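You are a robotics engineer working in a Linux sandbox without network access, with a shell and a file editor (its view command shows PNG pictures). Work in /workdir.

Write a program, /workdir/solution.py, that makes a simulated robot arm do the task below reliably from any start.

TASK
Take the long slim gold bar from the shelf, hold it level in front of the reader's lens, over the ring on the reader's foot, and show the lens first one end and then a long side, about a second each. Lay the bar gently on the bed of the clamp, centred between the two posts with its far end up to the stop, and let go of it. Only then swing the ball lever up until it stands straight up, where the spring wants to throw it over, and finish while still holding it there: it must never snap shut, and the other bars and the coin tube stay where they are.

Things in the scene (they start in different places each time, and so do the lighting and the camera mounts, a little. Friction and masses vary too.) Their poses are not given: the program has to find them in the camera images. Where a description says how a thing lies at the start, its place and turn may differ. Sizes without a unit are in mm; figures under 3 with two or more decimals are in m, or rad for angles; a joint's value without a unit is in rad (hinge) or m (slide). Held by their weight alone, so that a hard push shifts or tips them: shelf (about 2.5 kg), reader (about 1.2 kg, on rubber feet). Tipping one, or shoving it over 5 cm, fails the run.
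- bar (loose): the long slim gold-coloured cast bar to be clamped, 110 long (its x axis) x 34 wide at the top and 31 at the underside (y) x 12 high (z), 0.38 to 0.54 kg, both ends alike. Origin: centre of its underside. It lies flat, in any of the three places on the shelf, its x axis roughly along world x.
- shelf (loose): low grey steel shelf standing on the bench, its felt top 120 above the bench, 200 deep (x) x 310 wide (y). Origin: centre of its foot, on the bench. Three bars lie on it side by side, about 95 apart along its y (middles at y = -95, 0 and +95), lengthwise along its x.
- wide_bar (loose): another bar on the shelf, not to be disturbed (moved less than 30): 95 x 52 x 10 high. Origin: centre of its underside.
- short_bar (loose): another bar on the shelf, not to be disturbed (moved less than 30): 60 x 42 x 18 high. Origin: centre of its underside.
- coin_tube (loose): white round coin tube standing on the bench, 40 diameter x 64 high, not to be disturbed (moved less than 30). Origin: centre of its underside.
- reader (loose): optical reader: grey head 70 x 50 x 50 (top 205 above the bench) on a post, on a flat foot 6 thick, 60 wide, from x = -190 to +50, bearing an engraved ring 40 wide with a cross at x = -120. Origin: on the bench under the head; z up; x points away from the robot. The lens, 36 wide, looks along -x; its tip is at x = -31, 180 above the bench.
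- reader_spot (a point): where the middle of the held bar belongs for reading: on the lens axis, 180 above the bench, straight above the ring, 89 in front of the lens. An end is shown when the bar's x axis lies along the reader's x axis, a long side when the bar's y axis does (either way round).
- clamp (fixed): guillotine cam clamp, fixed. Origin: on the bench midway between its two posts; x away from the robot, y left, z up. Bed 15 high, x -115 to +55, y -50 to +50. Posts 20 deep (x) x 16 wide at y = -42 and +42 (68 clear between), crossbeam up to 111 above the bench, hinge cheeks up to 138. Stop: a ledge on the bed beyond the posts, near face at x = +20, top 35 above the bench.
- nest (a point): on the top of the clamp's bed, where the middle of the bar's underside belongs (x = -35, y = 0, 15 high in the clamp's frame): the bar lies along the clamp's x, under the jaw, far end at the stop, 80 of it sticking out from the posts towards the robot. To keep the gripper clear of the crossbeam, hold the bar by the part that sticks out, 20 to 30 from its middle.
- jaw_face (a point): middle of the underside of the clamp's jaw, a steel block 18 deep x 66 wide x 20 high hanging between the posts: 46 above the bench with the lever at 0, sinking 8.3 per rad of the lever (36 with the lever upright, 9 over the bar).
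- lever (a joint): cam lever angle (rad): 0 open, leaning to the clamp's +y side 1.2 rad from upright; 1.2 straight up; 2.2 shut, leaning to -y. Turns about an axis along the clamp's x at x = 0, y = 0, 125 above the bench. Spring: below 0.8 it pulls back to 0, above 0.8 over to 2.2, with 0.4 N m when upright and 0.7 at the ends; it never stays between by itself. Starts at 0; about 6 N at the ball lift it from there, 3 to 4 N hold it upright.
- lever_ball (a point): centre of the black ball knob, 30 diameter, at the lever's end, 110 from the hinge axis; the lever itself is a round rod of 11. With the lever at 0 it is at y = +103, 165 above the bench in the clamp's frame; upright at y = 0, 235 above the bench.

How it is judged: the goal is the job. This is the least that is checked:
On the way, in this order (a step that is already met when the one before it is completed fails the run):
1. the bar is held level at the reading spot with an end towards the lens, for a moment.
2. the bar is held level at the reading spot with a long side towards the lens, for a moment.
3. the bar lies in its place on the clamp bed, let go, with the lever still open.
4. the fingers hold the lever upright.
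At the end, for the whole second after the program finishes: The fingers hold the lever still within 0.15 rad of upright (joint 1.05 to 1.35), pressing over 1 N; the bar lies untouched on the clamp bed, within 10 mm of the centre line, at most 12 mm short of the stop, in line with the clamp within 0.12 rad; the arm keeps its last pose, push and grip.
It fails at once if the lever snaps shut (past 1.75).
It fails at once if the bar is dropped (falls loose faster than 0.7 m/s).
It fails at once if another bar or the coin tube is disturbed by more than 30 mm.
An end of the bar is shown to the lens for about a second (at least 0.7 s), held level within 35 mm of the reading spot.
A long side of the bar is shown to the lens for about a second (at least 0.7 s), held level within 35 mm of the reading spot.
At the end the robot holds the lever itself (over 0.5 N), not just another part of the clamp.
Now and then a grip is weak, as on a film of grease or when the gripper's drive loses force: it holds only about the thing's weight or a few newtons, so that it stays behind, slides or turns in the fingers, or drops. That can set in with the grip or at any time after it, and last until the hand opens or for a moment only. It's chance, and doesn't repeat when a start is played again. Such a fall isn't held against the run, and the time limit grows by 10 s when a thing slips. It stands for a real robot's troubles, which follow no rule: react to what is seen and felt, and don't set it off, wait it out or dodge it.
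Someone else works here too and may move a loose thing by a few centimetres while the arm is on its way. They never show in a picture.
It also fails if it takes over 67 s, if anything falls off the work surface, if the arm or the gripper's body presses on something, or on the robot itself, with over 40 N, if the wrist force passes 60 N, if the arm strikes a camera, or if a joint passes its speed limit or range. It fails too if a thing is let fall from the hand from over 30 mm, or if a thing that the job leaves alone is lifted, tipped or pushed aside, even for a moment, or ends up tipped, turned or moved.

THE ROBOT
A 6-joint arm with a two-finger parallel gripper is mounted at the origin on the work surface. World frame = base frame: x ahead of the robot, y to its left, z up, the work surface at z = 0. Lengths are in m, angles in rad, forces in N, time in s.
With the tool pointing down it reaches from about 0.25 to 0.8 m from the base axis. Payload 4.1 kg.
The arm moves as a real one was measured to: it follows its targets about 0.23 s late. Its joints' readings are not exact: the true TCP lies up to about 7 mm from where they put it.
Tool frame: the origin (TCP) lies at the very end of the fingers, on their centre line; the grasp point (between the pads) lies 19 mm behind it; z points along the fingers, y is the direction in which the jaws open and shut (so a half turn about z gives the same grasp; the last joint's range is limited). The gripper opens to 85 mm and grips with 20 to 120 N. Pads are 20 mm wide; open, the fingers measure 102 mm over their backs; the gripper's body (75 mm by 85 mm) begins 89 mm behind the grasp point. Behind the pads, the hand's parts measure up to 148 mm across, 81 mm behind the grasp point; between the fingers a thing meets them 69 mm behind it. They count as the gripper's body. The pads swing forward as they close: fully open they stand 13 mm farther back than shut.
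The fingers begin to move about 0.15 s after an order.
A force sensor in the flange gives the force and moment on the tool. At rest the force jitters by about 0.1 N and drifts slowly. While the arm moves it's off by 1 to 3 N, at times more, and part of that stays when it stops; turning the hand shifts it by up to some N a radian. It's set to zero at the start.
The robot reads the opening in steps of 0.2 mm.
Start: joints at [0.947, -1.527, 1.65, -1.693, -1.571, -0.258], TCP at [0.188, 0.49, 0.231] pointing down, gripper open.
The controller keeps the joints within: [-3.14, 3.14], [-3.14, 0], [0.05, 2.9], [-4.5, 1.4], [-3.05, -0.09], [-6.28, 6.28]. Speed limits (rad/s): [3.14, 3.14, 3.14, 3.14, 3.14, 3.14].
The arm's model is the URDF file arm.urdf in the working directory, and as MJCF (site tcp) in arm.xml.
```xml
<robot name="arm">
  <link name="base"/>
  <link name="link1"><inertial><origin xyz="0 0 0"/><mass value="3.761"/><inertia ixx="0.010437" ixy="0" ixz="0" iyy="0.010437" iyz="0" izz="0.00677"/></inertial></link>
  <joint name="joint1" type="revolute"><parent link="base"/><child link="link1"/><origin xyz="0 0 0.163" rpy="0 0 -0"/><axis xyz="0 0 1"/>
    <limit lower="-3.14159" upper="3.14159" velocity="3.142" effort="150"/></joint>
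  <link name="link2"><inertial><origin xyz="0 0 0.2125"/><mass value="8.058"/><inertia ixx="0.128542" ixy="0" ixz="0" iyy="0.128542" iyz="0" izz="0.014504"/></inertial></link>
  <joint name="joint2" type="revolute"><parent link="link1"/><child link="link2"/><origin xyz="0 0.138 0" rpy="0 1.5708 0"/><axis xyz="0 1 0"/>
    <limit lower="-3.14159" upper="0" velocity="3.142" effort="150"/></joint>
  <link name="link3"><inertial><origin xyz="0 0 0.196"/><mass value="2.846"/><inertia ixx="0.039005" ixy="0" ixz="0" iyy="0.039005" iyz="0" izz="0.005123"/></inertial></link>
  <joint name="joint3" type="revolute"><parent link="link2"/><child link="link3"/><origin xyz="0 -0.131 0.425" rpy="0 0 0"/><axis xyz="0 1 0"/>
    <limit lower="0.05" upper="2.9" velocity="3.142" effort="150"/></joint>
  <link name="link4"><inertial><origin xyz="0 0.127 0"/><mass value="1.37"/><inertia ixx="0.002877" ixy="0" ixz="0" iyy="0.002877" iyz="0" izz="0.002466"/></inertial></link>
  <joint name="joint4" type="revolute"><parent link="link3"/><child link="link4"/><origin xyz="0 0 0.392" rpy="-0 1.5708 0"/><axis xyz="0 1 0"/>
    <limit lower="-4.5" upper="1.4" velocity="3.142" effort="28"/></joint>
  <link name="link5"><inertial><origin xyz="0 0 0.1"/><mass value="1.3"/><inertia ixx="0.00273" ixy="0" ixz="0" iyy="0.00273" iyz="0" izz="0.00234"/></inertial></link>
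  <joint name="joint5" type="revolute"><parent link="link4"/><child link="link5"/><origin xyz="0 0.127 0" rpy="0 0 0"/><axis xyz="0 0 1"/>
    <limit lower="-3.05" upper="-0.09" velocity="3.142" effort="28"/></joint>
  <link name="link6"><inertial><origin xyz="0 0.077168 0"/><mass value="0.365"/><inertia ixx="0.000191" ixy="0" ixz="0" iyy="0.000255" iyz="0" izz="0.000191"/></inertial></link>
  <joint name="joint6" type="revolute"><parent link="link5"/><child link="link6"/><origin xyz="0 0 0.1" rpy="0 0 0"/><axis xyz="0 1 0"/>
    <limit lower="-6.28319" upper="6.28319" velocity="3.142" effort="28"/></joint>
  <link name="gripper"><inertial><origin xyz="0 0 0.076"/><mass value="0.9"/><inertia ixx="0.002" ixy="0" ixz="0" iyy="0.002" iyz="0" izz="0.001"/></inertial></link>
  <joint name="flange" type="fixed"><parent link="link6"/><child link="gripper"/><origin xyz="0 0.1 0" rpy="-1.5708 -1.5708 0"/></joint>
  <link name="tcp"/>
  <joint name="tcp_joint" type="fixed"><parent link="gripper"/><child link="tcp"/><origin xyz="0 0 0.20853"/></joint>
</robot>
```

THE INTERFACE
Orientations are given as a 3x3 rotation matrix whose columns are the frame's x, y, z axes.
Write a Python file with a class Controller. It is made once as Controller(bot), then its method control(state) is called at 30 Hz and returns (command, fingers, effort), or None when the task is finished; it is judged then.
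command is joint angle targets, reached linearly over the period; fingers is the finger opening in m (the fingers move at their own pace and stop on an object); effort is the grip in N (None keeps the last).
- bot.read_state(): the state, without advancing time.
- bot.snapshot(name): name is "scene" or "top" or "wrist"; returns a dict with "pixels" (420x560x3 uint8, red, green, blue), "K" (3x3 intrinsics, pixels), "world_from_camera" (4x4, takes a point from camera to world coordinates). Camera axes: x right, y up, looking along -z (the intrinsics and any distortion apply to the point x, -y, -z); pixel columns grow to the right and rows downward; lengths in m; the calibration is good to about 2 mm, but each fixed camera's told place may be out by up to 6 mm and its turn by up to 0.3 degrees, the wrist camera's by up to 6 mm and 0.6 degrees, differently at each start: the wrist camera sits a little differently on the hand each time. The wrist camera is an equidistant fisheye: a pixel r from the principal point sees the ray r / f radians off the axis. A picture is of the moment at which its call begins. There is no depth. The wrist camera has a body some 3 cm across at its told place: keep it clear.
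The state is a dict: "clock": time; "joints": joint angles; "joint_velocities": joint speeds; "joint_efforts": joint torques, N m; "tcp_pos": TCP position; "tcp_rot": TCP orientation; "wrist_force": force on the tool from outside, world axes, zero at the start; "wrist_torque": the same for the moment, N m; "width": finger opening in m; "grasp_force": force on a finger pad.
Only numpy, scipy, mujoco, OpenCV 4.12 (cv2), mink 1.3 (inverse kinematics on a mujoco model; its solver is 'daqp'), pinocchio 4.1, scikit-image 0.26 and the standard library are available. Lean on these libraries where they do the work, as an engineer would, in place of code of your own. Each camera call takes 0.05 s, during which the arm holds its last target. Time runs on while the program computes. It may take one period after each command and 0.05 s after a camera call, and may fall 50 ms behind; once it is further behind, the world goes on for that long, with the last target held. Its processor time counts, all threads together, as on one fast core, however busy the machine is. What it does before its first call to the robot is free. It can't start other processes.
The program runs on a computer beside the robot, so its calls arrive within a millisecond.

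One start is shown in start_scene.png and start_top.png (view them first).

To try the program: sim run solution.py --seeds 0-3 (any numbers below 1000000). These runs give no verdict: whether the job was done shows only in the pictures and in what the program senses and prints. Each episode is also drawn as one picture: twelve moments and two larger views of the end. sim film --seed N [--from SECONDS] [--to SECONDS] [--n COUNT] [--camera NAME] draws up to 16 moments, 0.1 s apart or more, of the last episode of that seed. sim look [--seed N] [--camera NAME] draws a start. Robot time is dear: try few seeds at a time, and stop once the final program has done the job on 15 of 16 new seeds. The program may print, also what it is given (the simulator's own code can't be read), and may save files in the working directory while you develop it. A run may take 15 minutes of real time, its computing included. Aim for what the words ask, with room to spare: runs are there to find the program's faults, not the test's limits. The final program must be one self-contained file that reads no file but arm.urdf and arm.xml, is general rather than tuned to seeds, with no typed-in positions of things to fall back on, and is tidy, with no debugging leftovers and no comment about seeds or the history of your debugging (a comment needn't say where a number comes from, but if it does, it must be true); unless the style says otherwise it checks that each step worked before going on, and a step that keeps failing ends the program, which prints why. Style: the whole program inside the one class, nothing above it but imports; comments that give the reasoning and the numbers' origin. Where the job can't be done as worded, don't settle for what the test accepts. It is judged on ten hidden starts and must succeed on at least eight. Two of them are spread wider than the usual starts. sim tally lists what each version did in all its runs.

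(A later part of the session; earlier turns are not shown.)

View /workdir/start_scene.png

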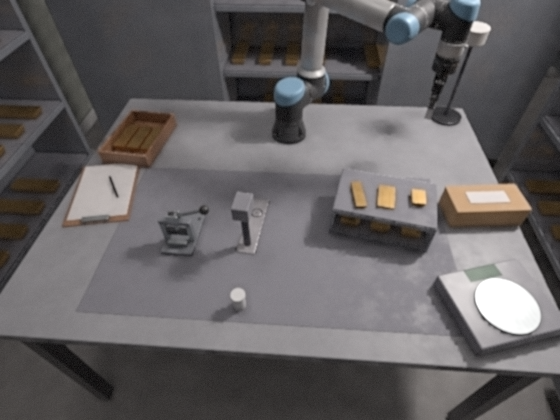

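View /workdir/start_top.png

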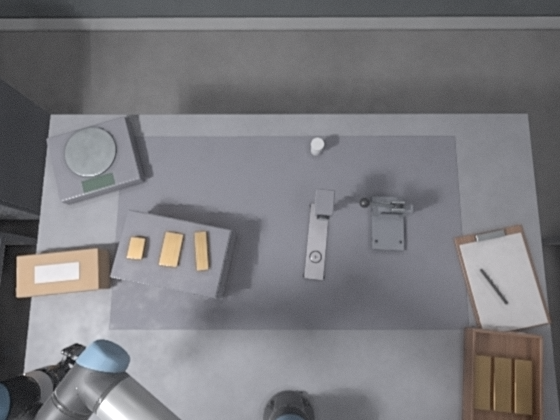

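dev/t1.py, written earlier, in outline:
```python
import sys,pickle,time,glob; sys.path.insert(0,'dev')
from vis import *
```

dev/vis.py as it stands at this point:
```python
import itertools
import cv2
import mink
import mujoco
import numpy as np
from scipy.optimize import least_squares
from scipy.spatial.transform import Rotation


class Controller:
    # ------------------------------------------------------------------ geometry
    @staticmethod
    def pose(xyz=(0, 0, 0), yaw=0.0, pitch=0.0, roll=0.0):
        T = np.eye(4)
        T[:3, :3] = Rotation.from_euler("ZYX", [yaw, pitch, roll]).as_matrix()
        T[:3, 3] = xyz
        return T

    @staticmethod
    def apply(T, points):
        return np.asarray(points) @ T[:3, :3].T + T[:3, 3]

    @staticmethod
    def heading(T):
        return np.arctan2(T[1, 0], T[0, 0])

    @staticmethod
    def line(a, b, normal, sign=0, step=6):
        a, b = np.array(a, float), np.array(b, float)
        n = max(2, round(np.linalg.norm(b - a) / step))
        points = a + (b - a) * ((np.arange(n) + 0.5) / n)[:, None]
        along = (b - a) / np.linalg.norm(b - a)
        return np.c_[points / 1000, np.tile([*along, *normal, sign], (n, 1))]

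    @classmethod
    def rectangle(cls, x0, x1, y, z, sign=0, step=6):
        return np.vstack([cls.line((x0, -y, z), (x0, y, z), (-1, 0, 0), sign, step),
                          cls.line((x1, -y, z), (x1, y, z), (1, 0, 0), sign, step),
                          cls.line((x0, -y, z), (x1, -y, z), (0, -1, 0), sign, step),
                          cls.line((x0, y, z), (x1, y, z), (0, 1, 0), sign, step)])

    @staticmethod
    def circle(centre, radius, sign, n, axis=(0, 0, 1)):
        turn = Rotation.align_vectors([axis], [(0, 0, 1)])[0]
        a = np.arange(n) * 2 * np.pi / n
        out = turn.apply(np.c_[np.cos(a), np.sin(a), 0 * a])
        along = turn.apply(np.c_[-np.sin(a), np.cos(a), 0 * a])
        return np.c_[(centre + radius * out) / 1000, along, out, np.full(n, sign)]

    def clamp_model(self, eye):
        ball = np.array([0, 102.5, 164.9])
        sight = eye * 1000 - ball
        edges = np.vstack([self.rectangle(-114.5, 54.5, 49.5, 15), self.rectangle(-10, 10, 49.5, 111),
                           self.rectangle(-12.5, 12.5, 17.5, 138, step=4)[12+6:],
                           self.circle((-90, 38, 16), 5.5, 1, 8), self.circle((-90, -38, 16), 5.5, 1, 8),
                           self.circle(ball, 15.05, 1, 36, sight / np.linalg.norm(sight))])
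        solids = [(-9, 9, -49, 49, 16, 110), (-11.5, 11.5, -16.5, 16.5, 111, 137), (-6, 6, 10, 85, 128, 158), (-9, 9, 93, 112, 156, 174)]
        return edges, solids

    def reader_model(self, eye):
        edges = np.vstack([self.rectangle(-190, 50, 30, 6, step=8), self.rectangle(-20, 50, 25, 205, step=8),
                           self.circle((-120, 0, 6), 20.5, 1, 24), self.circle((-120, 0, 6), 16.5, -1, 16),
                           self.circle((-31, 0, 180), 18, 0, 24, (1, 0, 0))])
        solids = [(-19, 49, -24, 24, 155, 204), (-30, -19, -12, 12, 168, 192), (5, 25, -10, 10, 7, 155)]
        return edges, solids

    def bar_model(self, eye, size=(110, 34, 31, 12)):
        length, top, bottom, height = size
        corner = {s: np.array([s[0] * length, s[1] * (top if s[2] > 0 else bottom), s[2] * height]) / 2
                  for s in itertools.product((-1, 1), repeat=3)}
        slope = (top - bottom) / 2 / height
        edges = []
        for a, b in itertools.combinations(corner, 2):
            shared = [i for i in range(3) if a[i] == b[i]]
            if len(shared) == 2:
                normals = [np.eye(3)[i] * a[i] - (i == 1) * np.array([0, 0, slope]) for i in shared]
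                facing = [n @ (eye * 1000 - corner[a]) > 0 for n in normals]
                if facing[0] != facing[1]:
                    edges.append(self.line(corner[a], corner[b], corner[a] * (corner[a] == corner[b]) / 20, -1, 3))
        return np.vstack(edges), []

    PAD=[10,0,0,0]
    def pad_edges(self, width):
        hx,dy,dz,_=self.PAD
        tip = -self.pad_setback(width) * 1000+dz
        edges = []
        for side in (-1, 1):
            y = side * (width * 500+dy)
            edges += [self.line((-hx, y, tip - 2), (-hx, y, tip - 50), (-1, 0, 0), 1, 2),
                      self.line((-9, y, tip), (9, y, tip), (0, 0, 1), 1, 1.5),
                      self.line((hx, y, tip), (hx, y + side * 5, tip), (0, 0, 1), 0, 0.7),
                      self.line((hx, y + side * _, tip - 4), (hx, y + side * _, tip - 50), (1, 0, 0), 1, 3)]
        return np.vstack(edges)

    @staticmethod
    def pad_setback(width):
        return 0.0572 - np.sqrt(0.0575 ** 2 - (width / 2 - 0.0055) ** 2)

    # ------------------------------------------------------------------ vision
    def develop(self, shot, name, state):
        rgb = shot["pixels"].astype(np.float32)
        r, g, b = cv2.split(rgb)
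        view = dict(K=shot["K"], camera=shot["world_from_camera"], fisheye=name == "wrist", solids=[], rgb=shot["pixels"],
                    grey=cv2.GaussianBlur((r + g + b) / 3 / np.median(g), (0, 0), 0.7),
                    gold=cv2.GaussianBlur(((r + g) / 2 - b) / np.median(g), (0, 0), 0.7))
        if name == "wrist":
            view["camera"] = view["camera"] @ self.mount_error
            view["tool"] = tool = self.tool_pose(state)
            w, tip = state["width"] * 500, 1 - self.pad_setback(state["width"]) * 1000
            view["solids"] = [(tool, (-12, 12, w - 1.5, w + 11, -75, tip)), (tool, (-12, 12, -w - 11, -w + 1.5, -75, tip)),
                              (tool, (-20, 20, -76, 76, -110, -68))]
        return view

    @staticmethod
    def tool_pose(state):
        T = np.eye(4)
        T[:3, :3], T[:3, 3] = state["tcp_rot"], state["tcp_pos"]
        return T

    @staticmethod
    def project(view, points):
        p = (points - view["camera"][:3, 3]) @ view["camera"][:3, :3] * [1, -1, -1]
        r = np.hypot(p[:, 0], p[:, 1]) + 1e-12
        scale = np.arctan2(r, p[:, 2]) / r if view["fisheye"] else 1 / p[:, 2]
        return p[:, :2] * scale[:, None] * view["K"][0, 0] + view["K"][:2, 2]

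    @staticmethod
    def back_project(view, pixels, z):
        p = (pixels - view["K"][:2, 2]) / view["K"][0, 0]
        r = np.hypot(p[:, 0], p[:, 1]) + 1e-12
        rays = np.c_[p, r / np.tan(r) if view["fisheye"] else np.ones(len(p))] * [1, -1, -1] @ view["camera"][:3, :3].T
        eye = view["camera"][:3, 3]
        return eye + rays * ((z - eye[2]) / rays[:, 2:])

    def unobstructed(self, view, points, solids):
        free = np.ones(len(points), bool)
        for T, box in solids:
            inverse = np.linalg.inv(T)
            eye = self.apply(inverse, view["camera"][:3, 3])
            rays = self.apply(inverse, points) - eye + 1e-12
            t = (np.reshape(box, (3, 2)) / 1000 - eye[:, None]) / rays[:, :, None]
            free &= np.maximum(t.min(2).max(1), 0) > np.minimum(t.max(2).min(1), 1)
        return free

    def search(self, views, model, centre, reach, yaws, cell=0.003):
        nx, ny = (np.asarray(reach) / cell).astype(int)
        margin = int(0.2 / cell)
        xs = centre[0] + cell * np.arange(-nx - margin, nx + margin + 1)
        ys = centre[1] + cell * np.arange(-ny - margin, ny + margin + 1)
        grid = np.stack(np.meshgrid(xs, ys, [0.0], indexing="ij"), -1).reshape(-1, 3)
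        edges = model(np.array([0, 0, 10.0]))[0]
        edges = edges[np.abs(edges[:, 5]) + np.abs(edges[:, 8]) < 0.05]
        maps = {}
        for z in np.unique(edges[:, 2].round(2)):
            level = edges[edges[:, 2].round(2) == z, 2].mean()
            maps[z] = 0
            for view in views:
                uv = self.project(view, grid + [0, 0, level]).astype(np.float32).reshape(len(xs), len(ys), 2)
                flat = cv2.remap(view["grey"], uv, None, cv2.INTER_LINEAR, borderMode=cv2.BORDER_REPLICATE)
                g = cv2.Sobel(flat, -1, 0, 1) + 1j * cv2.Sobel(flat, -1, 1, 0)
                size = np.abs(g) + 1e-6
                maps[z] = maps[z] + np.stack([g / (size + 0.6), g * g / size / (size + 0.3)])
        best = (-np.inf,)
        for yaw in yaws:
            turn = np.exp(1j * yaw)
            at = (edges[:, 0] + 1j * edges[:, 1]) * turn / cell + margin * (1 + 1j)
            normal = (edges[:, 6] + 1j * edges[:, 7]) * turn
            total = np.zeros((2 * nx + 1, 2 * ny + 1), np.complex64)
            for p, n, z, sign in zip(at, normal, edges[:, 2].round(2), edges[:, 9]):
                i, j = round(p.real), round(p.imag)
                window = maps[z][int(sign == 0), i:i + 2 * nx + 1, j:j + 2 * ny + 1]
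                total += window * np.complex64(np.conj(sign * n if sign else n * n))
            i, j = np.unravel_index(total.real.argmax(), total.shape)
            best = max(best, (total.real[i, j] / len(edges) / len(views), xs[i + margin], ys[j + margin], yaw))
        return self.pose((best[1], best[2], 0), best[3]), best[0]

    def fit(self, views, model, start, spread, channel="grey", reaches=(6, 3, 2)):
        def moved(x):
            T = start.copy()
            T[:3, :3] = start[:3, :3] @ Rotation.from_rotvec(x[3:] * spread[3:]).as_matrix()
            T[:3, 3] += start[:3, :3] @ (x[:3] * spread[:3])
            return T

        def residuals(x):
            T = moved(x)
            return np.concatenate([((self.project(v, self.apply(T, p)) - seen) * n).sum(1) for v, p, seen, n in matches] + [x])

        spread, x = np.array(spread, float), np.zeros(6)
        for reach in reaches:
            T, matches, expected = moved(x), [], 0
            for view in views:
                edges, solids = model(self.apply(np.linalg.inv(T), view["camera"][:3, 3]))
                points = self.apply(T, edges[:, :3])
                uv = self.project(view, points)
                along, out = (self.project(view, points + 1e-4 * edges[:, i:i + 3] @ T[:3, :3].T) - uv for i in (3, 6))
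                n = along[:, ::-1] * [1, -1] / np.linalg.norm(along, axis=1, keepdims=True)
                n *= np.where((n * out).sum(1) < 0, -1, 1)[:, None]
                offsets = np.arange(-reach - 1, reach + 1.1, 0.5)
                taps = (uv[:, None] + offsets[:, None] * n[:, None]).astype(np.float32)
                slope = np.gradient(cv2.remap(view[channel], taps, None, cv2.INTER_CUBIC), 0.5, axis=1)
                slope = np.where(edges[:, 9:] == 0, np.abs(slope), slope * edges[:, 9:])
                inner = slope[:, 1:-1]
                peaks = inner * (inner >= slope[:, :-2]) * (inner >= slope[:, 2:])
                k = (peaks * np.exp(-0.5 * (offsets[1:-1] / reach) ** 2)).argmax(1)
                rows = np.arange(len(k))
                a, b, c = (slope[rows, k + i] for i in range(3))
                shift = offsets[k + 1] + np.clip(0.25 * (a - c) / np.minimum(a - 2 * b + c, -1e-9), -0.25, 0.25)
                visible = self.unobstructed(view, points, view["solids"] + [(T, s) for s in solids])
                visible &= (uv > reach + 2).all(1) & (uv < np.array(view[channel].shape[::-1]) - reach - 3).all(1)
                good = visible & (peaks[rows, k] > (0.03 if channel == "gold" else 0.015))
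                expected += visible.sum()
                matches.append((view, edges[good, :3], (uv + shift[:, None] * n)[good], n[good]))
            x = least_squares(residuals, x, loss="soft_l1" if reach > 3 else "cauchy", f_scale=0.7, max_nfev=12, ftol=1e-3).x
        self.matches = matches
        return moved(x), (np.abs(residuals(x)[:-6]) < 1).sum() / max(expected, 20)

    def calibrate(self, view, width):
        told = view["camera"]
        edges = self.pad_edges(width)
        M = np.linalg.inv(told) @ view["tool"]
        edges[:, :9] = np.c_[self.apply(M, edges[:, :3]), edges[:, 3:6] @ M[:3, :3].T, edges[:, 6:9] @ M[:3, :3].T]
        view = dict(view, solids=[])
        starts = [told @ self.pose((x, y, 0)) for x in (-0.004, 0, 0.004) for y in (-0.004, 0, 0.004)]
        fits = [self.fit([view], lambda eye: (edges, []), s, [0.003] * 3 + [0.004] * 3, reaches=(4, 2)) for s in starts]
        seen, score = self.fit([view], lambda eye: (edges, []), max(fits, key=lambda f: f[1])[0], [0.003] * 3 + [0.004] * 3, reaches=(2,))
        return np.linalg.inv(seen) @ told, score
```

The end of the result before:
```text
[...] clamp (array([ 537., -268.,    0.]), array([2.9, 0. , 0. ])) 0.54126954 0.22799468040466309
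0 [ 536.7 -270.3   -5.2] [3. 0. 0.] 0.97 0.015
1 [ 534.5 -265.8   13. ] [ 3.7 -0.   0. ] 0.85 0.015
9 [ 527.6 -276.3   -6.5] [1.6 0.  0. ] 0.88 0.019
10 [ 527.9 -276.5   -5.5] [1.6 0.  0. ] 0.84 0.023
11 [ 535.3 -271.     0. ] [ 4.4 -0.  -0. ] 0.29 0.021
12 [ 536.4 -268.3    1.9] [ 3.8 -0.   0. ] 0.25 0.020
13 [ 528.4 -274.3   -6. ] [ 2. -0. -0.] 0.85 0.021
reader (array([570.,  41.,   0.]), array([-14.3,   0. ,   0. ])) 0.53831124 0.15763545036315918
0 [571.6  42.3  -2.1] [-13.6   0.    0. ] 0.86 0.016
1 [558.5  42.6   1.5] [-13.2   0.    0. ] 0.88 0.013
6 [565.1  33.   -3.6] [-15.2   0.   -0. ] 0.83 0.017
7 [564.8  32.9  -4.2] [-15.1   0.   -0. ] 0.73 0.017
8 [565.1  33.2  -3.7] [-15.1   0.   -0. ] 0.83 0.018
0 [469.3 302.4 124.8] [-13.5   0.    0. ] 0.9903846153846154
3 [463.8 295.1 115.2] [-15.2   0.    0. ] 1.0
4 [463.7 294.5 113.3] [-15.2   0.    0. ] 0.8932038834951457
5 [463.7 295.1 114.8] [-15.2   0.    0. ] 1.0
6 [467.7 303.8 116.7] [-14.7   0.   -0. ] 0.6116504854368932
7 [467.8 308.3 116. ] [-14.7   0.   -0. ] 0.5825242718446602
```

```bash
cd /workdir; cat > dev/t3.py <<'E'
from t1 import *
c.PAD=(9.5,.5,0,.5)
V=[c.develop(s,s['name'],s['st']) for s in sh]
C=c.pose((.528,-.275,-.002),np.radians(2.7)); R=c.pose((.566,.035,-.002),np.radians(-13.8))
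feats=[(C,(-90,38,16),5.5,[9,10,11,12,13]),(C,(-90,-38,16),5.5,[9,10,11,12,13]),(C,(0,102.5,165),15,[6,8,9,10,13]),(R,(-120,0,6),20,[3,4,6,7,8,9,10,13])]
obs=[];P0=[]
for k,(T,p,r,ids) in enumerate(feats):
    P=c.apply(T,np.array(p)/1e3);P0.append(P)
    for i in ids:
        def model(eye):
            ax=eye/np.linalg.norm(eye) if r==15 else (0,0,1)
            return c.circle((0,0,0),r,1,24,ax),[]
        fits=[c.fit([dict(V[i],solids=[])],model,c.pose(P+[dx,dy,0]),[.01,.01,.03,1e-5,1e-5,1e-5],reaches=(4,3,2)) for dx in(-.004,0,.004) for dy in (-.004,0,.004)]
        T2,sc=max(fits,key=lambda f:f[1])
        if sc>.8: obs.append((k,i,c.project(V[i],T2[None,:3,3])[0]))
        print(k,i,'%.2f'%sc,T2[:3,3]*1e3)
def res(x,ff):
    M=np.eye(4);M[:3,3]=x[:3];M[:3,:3]=Rotation.from_rotvec(x[3:6]).as_matrix();o=[]
    for k,i,uv in obs:
        K=V[i]['K'].copy();K[0,0]*=1+x[6]
        o+=list(c.project(dict(V[i],K=K,camera=V[i]['camera']@M),(P0[k]+x[7+3*k:10+3*k])[None])[0]-uv)
    return np.r_[o,x[:3]/.01,x[3:6]/.02,x[6]*ff]
for ff in (1e4,10):
    r=least_squares(res,np.zeros(19),args=(ff,));x=r.x
    print(x[:3]*1e3,x[3:6]*573,x[6]*100,(np.array(P0)+x[7:].reshape(4,3))*1e3,np.std(r.fun))
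E
OMP_NUM_THREADS=1 python dev/t3.py
```

```text
0 9 1.00 [ 427.7 -240.3  -19.2]
0 10 1.00 [ 430.3 -241.6    2.1]
0 11 0.88 [ 430.9 -242.4    7.5]
0 12 0.88 [ 432.3 -242.9   11.9]
0 13 1.00 [ 424.1 -237.9  -37. ]
1 9 1.00 [ 432.3 -321.9  -15.8]
1 10 1.00 [ 433.6 -321.6   -1.3]
1 11 1.00 [ 434.2 -321.8    4.8]
1 12 1.00 [ 435.6 -320.8   10. ]
1 13 1.00 [ 435.6 -319.3  -10. ]
2 6 1.00 [ 522.4 -184.7  150.7]
2 8 1.00 [ 522.3 -184.9  150.4]
2 9 1.00 [ 521.6 -170.2  154.6]
2 10 0.96 [ 521.7 -172.2  162.2]
2 13 1.00 [ 523.6 -167.2  156.1]
3 3 1.00 [446.1  63.3   3.6]
3 4 0.54 [447.   66.5   8.8]
3 6 1.00 [445.3  65.6   3.3]
3 7 1.00 [445.3  65.    3.6]
3 8 1.00 [445.2  65.6   2.6]
3 9 1.00 [444.9  66.6  10. ]
3 10 1.00 [445.4  65.4  10.7]
3 13 1.00 [450.   69.    6.9]
[-1.9  2.8  0.7] [ 1.3 -3.9 -1.8] -8.51608834603811e-06 [[ 437.2 -242.6   15.6]
 [ 440.6 -318.9   14.4]
 [ 524.7 -173.7  166.1]
 [ 449.7   63.7    9.3]] 0.11774207537687847
[-1.9  2.8  0.7] [ 1.  -3.9 -1.9] -0.13315441082346977 [[ 437.1 -242.5   15.6]
 [ 440.4 -318.9   14.4]
 [ 524.7 -173.8  166.5]
 [ 449.7   63.8   10. ]] 0.11677956073697449
```

```bash
cd /workdir; sed -i 's/PAD=\[10,0,0,0\]/PAD=[9.5,.5,0,.5]/; s/\[0.004\] \* 3/[0.002] * 3/g' dev/vis.py; cat >> dev/t1.py <<'E'
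  print(c.mount_error[:3,3]*1e3,Rotation.from_matrix(c.mount_error[:3,:3]).as_rotvec()*573)
  ims=[]
  T,sc=c.fit([V[4]],c.bar_model,c.pose((.4645,.2954,.126),-.24),[.01,.01,.01,1e-4,1e-4,.1],'gold',(12,6,3,2));ims.append(draw(c,T,0,(110,290,240,400),5))
  T,sc=c.fit([V[10]],c.clamp_model,c.pose((.528,-.275,0),.05),[.01,.01,.01,1e-4,1e-4,.1],'grey',(6,3,2));ims.append(draw(c,T,0,(50,230,180,400),5))
  cv2.imwrite('dev/m.png',np.hstack(ims))
E
OMP_NUM_THREADS=1 python dev/t1.py | tail -22
```

View /workdir/dev/m.png

```text
[ 0.9  1.1 -1.2  0.1  0.  -0.1 -0.9 -0.7 -1.5] [2.1 2.4 2.7 0.2 0.2 0.3 2.3 2.2 2.6]
clamp (array([ 537., -268.,    0.]), array([2.9, 0. , 0. ])) 0.54126954 0.22345519065856934
0 [ 536.7 -270.3   -5.2] [3. 0. 0.] 0.97 0.016
1 [ 534.5 -265.8   13. ] [ 3.7 -0.   0. ] 0.85 0.015
9 [ 528.2 -275.3   -4. ] [ 2.3  0.  -0. ] 0.82 0.019
10 [ 528.7 -275.3   -3. ] [2.2 0.  0. ] 0.82 0.019
11 [ 530.6 -273.4    0.9] [ 2.4  0.  -0. ] 0.50 0.023
12 [ 536.9 -271.     2.1] [ 3.6  0.  -0. ] 0.42 0.020
13 [ 529.5 -275.1   -3.8] [ 2.6 -0.  -0. ] 0.90 0.021
reader (array([570.,  41.,   0.]), array([-14.3,   0. ,   0. ])) 0.53831124 0.15501761436462402
0 [571.6  42.3  -2.1] [-13.6   0.    0. ] 0.86 0.015
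1 [558.5  42.6   1.5] [-13.2   0.    0. ] 0.88 0.014
6 [566.3  34.6  -1. ] [-14.4   0.   -0. ] 0.81 0.018
7 [566.2  34.7  -1.6] [-14.3   0.   -0. ] 0.75 0.018
8 [566.3  34.8  -0.8] [-14.3   0.   -0. ] 0.82 0.018
0 [469.3 302.4 124.8] [-13.5   0.    0. ] 0.9903846153846154
3 [464.6 295.3 117.5] [-14.5   0.    0. ] 1.0
4 [464.7 294.9 115.5] [-14.5  -0.    0. ] 0.8932038834951457
5 [464.6 295.3 117.1] [-14.5   0.    0. ] 1.0
6 [465.6 304.1 118.6] [-14.   0.  -0.] 0.6213592233009708
7 [465.8 308.8 117.9] [-14.1   0.   -0. ] 0.5728155339805825
[-2.   3.5 -1.3] [ 0.3 -2.7 -3.6]
```

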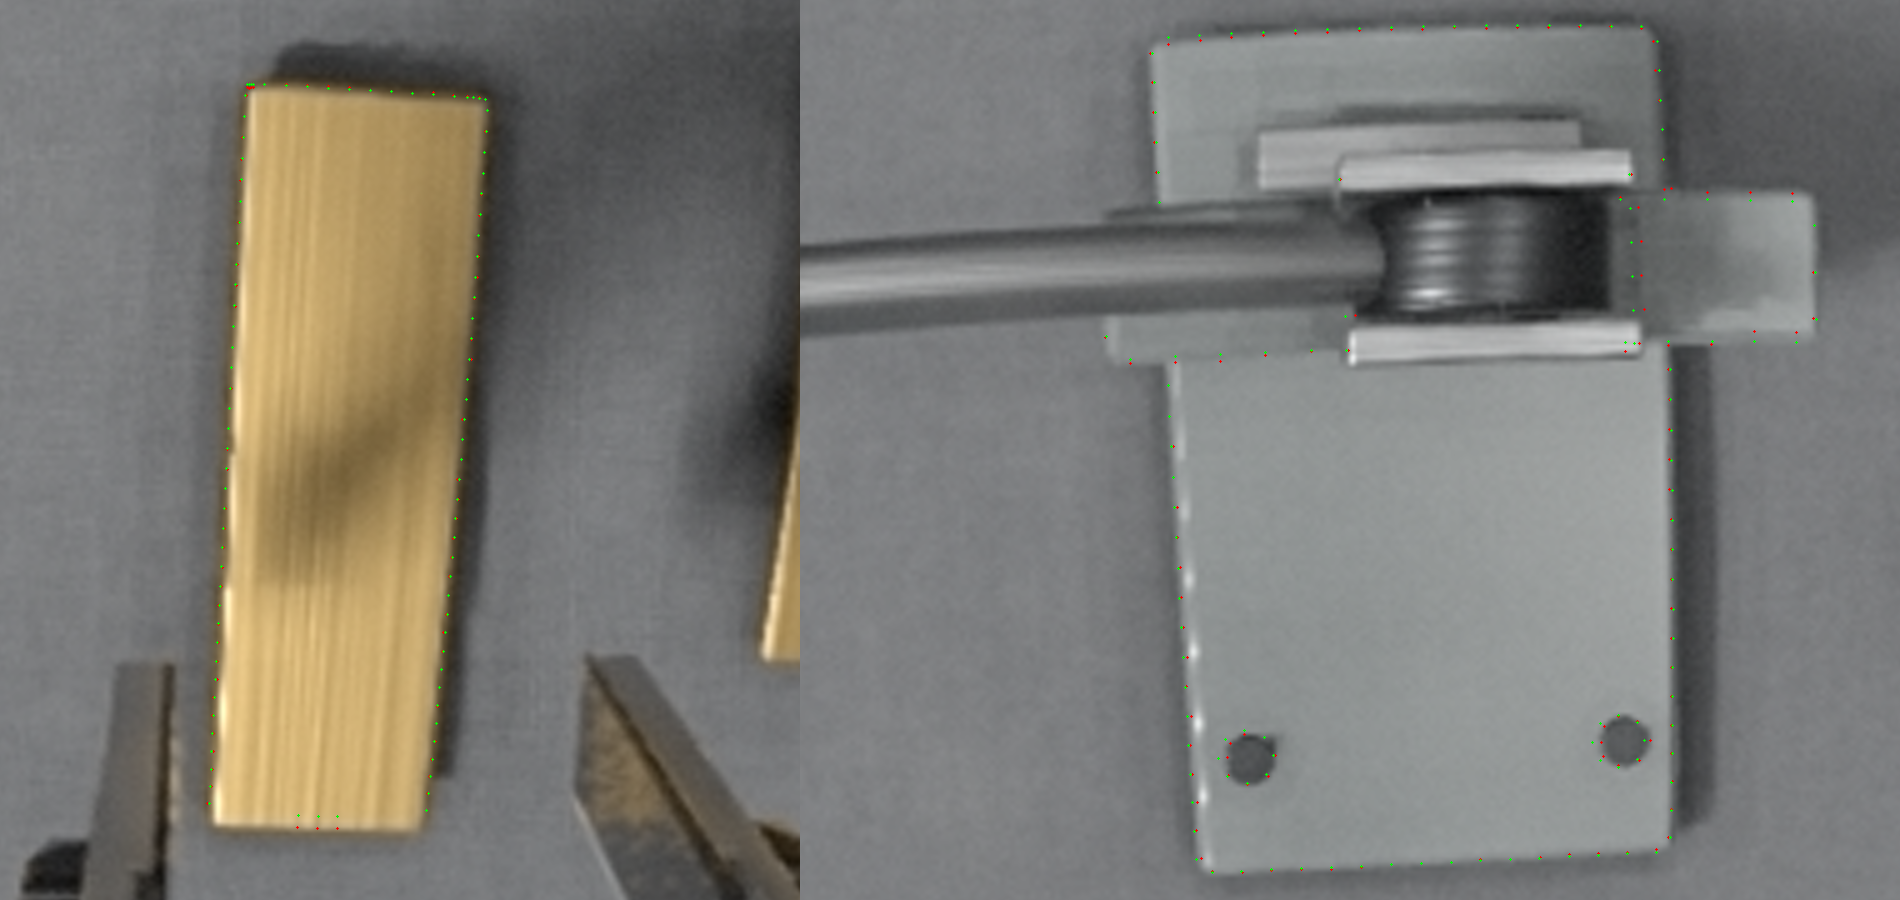

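```bash
cd /workdir; python - <<'E'
s=open('dev/vis.py').read()
s=s.replace("self.rectangle(-12.5, 12.5, 17.5, 138, step=4)[12+6:],","*[self.line((x, -17, 138), (x, 17, 138), (x / abs(x), 0, 0), sign, 5) for x, sign in ((-12.5, 0), (12.5, 0), (-8.5, 1), (8.5, 1))],")
s=s.replace("16), 5.5,","16), 5.1,").replace("15.05","14.8").replace("(-11.5, 11.5, -16.5, 16.5, 111, 137)","(-11.5, 11.5, -16.5, 16.5, 111, 136)")
s=s.replace("(tool, (-20, 20, -76, 76, -110, -68))]","(tool, (-18, 18, w, 76, -110, -66)), (tool, (-18, 18, -76, -w, -110, -66)), (tool, (-30, 30, -76, 76, -130, -100))]")
open('dev/vis.py','w').write(s)
E
cat > dev/t4.py <<'E'
from t1 import *
c.mount_error,_=c.calibrate(c.develop(sh[2],'wrist',sh[2]['st']),.0853)
V=[c.develop(s,s['name'],s['st']) for s in sh]
P=lambda T:(T[:3,3]*1e3,Rotation.from_matrix(T[:3,:3]).as_euler('ZYX')*57.3)
for size in [(110,34,31,12),(110,33,31,12),(109.5,32.5,31,12),(109,32,30,12),(108,32,30,12)]:
  for ids in [[3],[4],[5],[3,4,5]]:
    T,sc=c.fit([V[i] for i in ids],lambda e:c.bar_model(e,size),c.pose((.4645,.295,.126),-.25),[.01,.01,.01,1e-4,1e-4,.1],'gold');print(size,ids,*P(T),sc)
for i in range(9,14):
    T,sc=c.fit([V[i]],c.clamp_model,c.pose((.528,-.275,0),.05),[.01,.01,.01,1e-4,1e-4,.1],'grey',(6,3,2));print(i,*P(T),sc)
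ims=[]
for i in range(80):
    v=c.develop(dict(sh[0],pixels=cv2.imread(f'dev/looks/top_{i}.png')[...,::-1].copy()),'top',None)
    im=v['rgb'][...,::-1].copy();o=[]
    for model in (c.clamp_model,c.reader_model):
        T,s0=c.search([v],model,(.57,-.1),(.25,.45),np.arange(-.8,.81,.05));T,sc=c.fit([v],model,T,[.01,.01,.002,1e-4,1e-4,.05],reaches=(3,2))
        o+=[T[:2,3]*1e3,'%.2f %.2f %.2f'%(c.heading(T),s0,sc)]
        for p in c.matches[0][2]: im[int(p[1]+.5),int(p[0]+.5)]=(0,0,255)
    print(i,*o); ims.append(im[120:310,250:450])
cv2.imwrite('dev/m.png',np.vstack([np.hstack(ims[i:i+10]) for i in range(0,80,10)]))
E
OMP_NUM_THREADS=1 python dev/t4.py
```

View /workdir/dev/m.png

```text
(110, 34, 31, 12) [3] [464.7 295.3 117.6] [-14.5   0.    0. ] 1.0
(110, 34, 31, 12) [4] [464.6 295.2 118.4] [-14.4   0.    0. ] 1.0
(110, 34, 31, 12) [5] [464.6 295.3 117.2] [-14.5   0.    0. ] 1.0
(110, 34, 31, 12) [3, 4, 5] [464.6 295.2 117.9] [-14.5   0.    0. ] 0.9671052631578947
(110, 33, 31, 12) [3] [465.  295.4 119.8] [-14.5  -0.   -0. ] 0.9902912621359223
(110, 33, 31, 12) [4] [465.  295.3 120.7] [-14.4  -0.   -0. ] 0.9805825242718447
(110, 33, 31, 12) [5] [464.9 295.4 119.8] [-14.5  -0.   -0. ] 1.0
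(110, 33, 31, 12) [3, 4, 5] [465.  295.4 120.4] [-14.5  -0.   -0. ] 0.9868421052631579
(109.5, 32.5, 31, 12) [3] [465.4 295.5 121.8] [-14.5  -0.   -0. ] 0.9702970297029703
(109.5, 32.5, 31, 12) [4] [465.3 295.4 122.2] [-14.4  -0.   -0. ] 0.9603960396039604
(109.5, 32.5, 31, 12) [5] [465.3 295.5 121.9] [-14.5  -0.   -0. ] 0.9895833333333334
(109.5, 32.5, 31, 12) [3, 4, 5] [465.4 295.4 122.1] [-14.5  -0.   -0. ] 0.9731543624161074
(109, 32, 30, 12) [3] [465.8 295.5 123.8] [-14.5  -0.   -0. ] 0.9900990099009901
(109, 32, 30, 12) [4] [465.7 295.5 123.7] [-14.5  -0.   -0. ] 0.9900990099009901
(109, 32, 30, 12) [5] [465.7 295.6 125.1] [-14.5  -0.   -0. ] 0.9583333333333334
(109, 32, 30, 12) [3, 4, 5] [465.7 295.5 123.9] [-14.4  -0.   -0. ] 0.9865771812080537
(108, 32, 30, 12) [3] [466.3 295.6 125.9] [-14.4  -0.   -0. ] 0.9900990099009901
(108, 32, 30, 12) [4] [466.2 295.5 125.2] [-14.5  -0.   -0. ] 0.9900990099009901
(108, 32, 30, 12) [5] [466.2 295.6 126.1] [-14.4  -0.   -0. ] 1.0
(108, 32, 30, 12) [3, 4, 5] [466.2 295.6 125.6] [-14.5  -0.   -0. ] 0.9932885906040269
9 [ 528.7 -275.2   -3.5] [ 2.4  0.  -0. ] 0.9491525423728814
10 [ 529.3 -275.1   -2.8] [2.4 0.  0. ] 0.8228571428571428
11 [ 529.7 -275.1   -2.2] [ 2.6  0.  -0. ] 0.6223776223776224
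12 [ 529.3 -275.3   -2.6] [2.6 0.  0. ] 0.5806451612903226
13 [ 529.7 -275.    -3.5] [ 2.6  0.  -0. ] 0.9491525423728814
0 [ 536.3 -269.8] 0.05 0.57 0.96 [571.6  42.2] -0.24 0.54 0.86
1 [ 675.6 -215.8] 0.12 0.45 0.88 [703.  -23.3] -0.09 0.52 0.90
2 [ 661.1 -269.4] -0.15 0.36 0.80 [701.9 -84.1] -0.11 0.45 0.80
3 [ 676.5 -291.7] 0.18 0.41 0.84 [ 670.6 -107.8] -0.27 0.46 0.81
4 [ 558.1 -304.1] -0.03 0.48 0.80 [696.9 -45.9] 0.08 0.51 0.86
5 [ 566.  -217.1] 0.09 0.40 0.90 [594.5   3.5] 0.03 0.50 0.81
6 [ 634.4 -195.3] 0.12 0.45 0.87 [709.1  15.5] 0.05 0.47 0.85
7 [ 573.  -259.3] -0.02 0.48 0.90 [701.6 -98.4] -0.20 0.52 0.85
8 [ 479.2 -308.9] -0.29 0.35 0.81 [661.7 121.1] 0.17 0.50 0.85
9 [ 642.8 -169.3] 0.20 0.45 0.88 [701.1  51.2] -0.08 0.41 0.80
10 [ 607.6 -322. ] -0.12 0.39 0.80 [646.8 -54.1] 0.14 0.50 0.84
11 [ 628.1 -342.8] 0.05 0.45 0.81 [696.2 -88.7] -0.14 0.47 0.89
12 [ 637.9 -284.8] -0.25 0.50 0.93 [675.4 -71.4] 0.07 0.51 0.93
13 [ 660.6 -228.7] 0.26 0.45 0.89 [695.5  88.4] 0.14 0.50 0.88
14 [ 540.5 -397.9] -0.27 0.43 0.78 [ 629.5 -103.1] 0.16 0.53 0.89
15 [ 539.  -331.2] 0.12 0.45 0.91 [627.1  -6.9] 0.18 0.50 0.89
16 [ 543.1 -405.7] -0.16 0.48 0.80 [665.1 -30.6] 0.25 0.49 0.85
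17 [ 627.7 -298.4] 0.20 0.48 0.91 [694.7 -72.7] -0.19 0.48 0.85
18 [ 546.1 -380.1] 0.20 0.45 0.83 [731.4  23.9] -0.21 0.41 0.79
19 [ 637.1 -255.2] 0.13 0.40 0.94 [721.5  -8.5] -0.23 0.52 0.91
20 [ 570.4 -154.9] 0.09 0.39 0.85 [559.6  84.7] -0.02 0.48 0.82
21 [ 631.6 -336.8] -0.14 0.38 0.87 [629.2  14.3] -0.03 0.49 0.81
22 [ 612.7 -319.4] -0.04 0.54 0.92 [672.6  77.4] -0.15 0.57 0.87
23 [ 577.1 -317.3] 0.19 0.42 0.82 [ 654.5 -102.2] -0.27 0.52 0.85
24 [ 591.9 -381.5] -0.26 0.40 0.85 [554.4 -32.8] 0.05 0.55 0.89
25 [ 624.5 -205.8] 0.04 0.44 0.87 [666.3  60. ] -0.05 0.45 0.86
26 [ 514.7 -364.2] -0.20 0.39 0.82 [673.1  -2.2] 0.17 0.43 0.78
27 [ 676.7 -324.4] 0.11 0.49 0.85 [ 720.7 -106.7] 0.04 0.49 0.90
28 [ 551.8 -328.7] 0.11 0.48 0.89 [ 662.4 -172.2] -0.09 0.58 0.86
29 [ 628.  -306.2] 0.27 0.43 0.79 [613.  -83.9] -0.06 0.56 0.88
30 [ 500.2 -412.2] -0.01 0.54 0.88 [626.4 -31.6] -0.15 0.53 0.82
31 [ 609.1 -334.9] 0.20 0.38 0.85 [653.9  62.2] -0.05 0.45 0.76
32 [ 606.  -339.8] 0.18 0.44 0.89 [617.4 -60.2] 0.07 0.56 0.86
33 [ 592.5 -359.3] -0.07 0.52 0.88 [ 689.8 -151.6] -0.24 0.51 0.88
34 [ 547.9 -265.9] -0.14 0.39 0.91 [576.5  -8.6] -0.24 0.52 0.92
35 [ 512.2 -349.4] 0.19 0.53 0.92 [652.2  94.8] 0.10 0.55 0.89
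36 [ 690.3 -225.5] -0.00 0.42 0.83 [640.2 -18.2] 0.18 0.51 0.87
37 [ 558.2 -402.6] 0.14 0.50 0.92 [ 587.8 -125.6] 0.02 0.52 0.80
38 [ 641.8 -294.5] -0.21 0.50 0.91 [ 622.3 -116.3] -0.02 0.44 0.78
39 [ 592.3 -252.9] 0.14 0.51 0.94 [644.7 -85.8] 0.18 0.54 0.86
40 [ 574.3 -379.3] -0.06 0.48 0.94 [620.3 -55.1] -0.17 0.56 0.86
41 [ 630.9 -299.7] -0.08 0.50 0.93 [ 663.3 -103.3] 0.04 0.58 0.86
42 [ 672.8 -157.7] 0.09 0.46 0.87 [710.3  69.8] 0.08 0.52 0.88
43 [ 512.4 -321.2] 0.24 0.48 0.84 [594.9 -91.3] -0.02 0.54 0.86
44 [ 634.6 -276.7] -0.12 0.38 0.77 [ 684.3 -102.7] -0.14 0.47 0.89
45 [ 612.3 -216.1] 0.10 0.51 0.91 [666.9 -20.5] -0.22 0.55 0.89
46 [ 680.9 -278.4] 0.08 0.44 0.84 [ 713.8 -106.7] -0.13 0.50 0.82
47 [ 466.9 -400.7] 0.16 0.50 0.89 [701.3 -45.1] 0.09 0.58 0.91
48 [ 566.4 -235.4] -0.09 0.50 0.90 [ 660.8 -132.7] -0.26 0.45 0.89
49 [ 563.3 -246.4] 0.06 0.43 0.93 [697.8 -73.9] -0.03 0.51 0.87
50 [ 545.9 -440.5] -0.14 0.48 0.88 [603.3   1.2] -0.07 0.56 0.85
51 [ 558.4 -358.1] -0.10 0.45 0.92 [ 616.6 -103.3] 0.03 0.51 0.91
52 [ 654.  -272.6] 0.01 0.41 0.87 [553. -69.] -0.00 0.51 0.87
53 [ 591.8 -333.6] 0.21 0.45 0.81 [705.9  26.1] -0.06 0.57 0.79
54 [ 677.7 -232.7] -0.11 0.42 0.87 [730.1 -58.5] 0.09 0.46 0.79
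55 [ 611.8 -222.2] -0.11 0.40 0.85 [703.3 -34.3] -0.06 0.49 0.88
56 [ 614.2 -305.7] 0.09 0.41 0.87 [639.2  10.5] -0.06 0.47 0.86
57 [ 615.7 -261.6] 0.02 0.50 0.91 [631.3 -27.1] -0.06 0.57 0.90
58 [ 617.4 -231.2] -0.18 0.48 0.77 [658.4 -10. ] -0.00 0.53 0.88
59 [ 694.6 -162.5] -0.18 0.40 0.84 [703.4  48.5] -0.22 0.51 0.83
60 [ 634. -349.] 0.19 0.38 0.85 [ 677.8 -114.6] -0.03 0.51 0.79
61 [ 633.7 -199.5] 0.19 0.48 0.88 [550.3 -23.8] 0.22 0.48 0.83
62 [ 547.6 -216.6] -0.20 0.44 0.88 [704.1 -31. ] 0.17 0.51 0.83
63 [ 616.9 -298.3] -0.11 0.48 0.92 [662.9  92.1] -0.05 0.55 0.88
64 [ 566.7 -282.2] -0.21 0.50 0.88 [660.8 -13. ] 0.17 0.48 0.83
65 [ 633.3 -363.5] -0.06 0.51 0.89 [ 665.2 -111.4] -0.01 0.56 0.91
66 [ 600.6 -376.6] 0.08 0.43 0.92 [ 609.5 -159.9] -0.14 0.56 0.84
67 [ 622.2 -236. ] -0.19 0.48 0.83 [703.8 -63.3] 0.09 0.54 0.91
68 [ 590.7 -281.6] 0.05 0.46 0.77 [654.6  19.1] -0.09 0.52 0.82
69 [ 569.3 -164.1] -0.10 0.43 0.86 [696.8 -30.3] 0.00 0.46 0.79
70 [ 646.9 -285.8] -0.16 0.45 0.93 [591.7 -78.7] -0.20 0.54 0.85
71 [ 650.  -265.5] 0.25 0.44 0.88 [734.6 -61. ] -0.07 0.51 0.91
72 [ 499.  -330.8] -0.24 0.47 0.94 [539.9  38.3] 0.21 0.48 0.85
73 [ 626.6 -363.7] 0.08 0.47 0.91 [ 700.9 -120.2] 0.21 0.51 0.89
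74 [ 622.3 -334.5] -0.02 0.48 0.91 [677.7 -34.3] -0.09 0.54 0.83
75 [ 662.6 -262.6] -0.01 0.50 0.86 [662.8 -36.5] 0.18 0.47 0.85
76 [ 561.4 -128.6] -0.16 0.39 0.88 [637.2  45.6] 0.18 0.51 0.90
77 [ 619.7 -362.7] 0.10 0.44 0.95 [ 709.6 -155. ] -0.09 0.49 0.88
78 [ 665.2 -230.6] 0.07 0.42 0.82 [661.5 -25.3] 0.01 0.54 0.91
79 [ 637.2 -310.4] -0.24 0.46 0.89 [705.9 -80.5] 0.10 0.51 0.82
```

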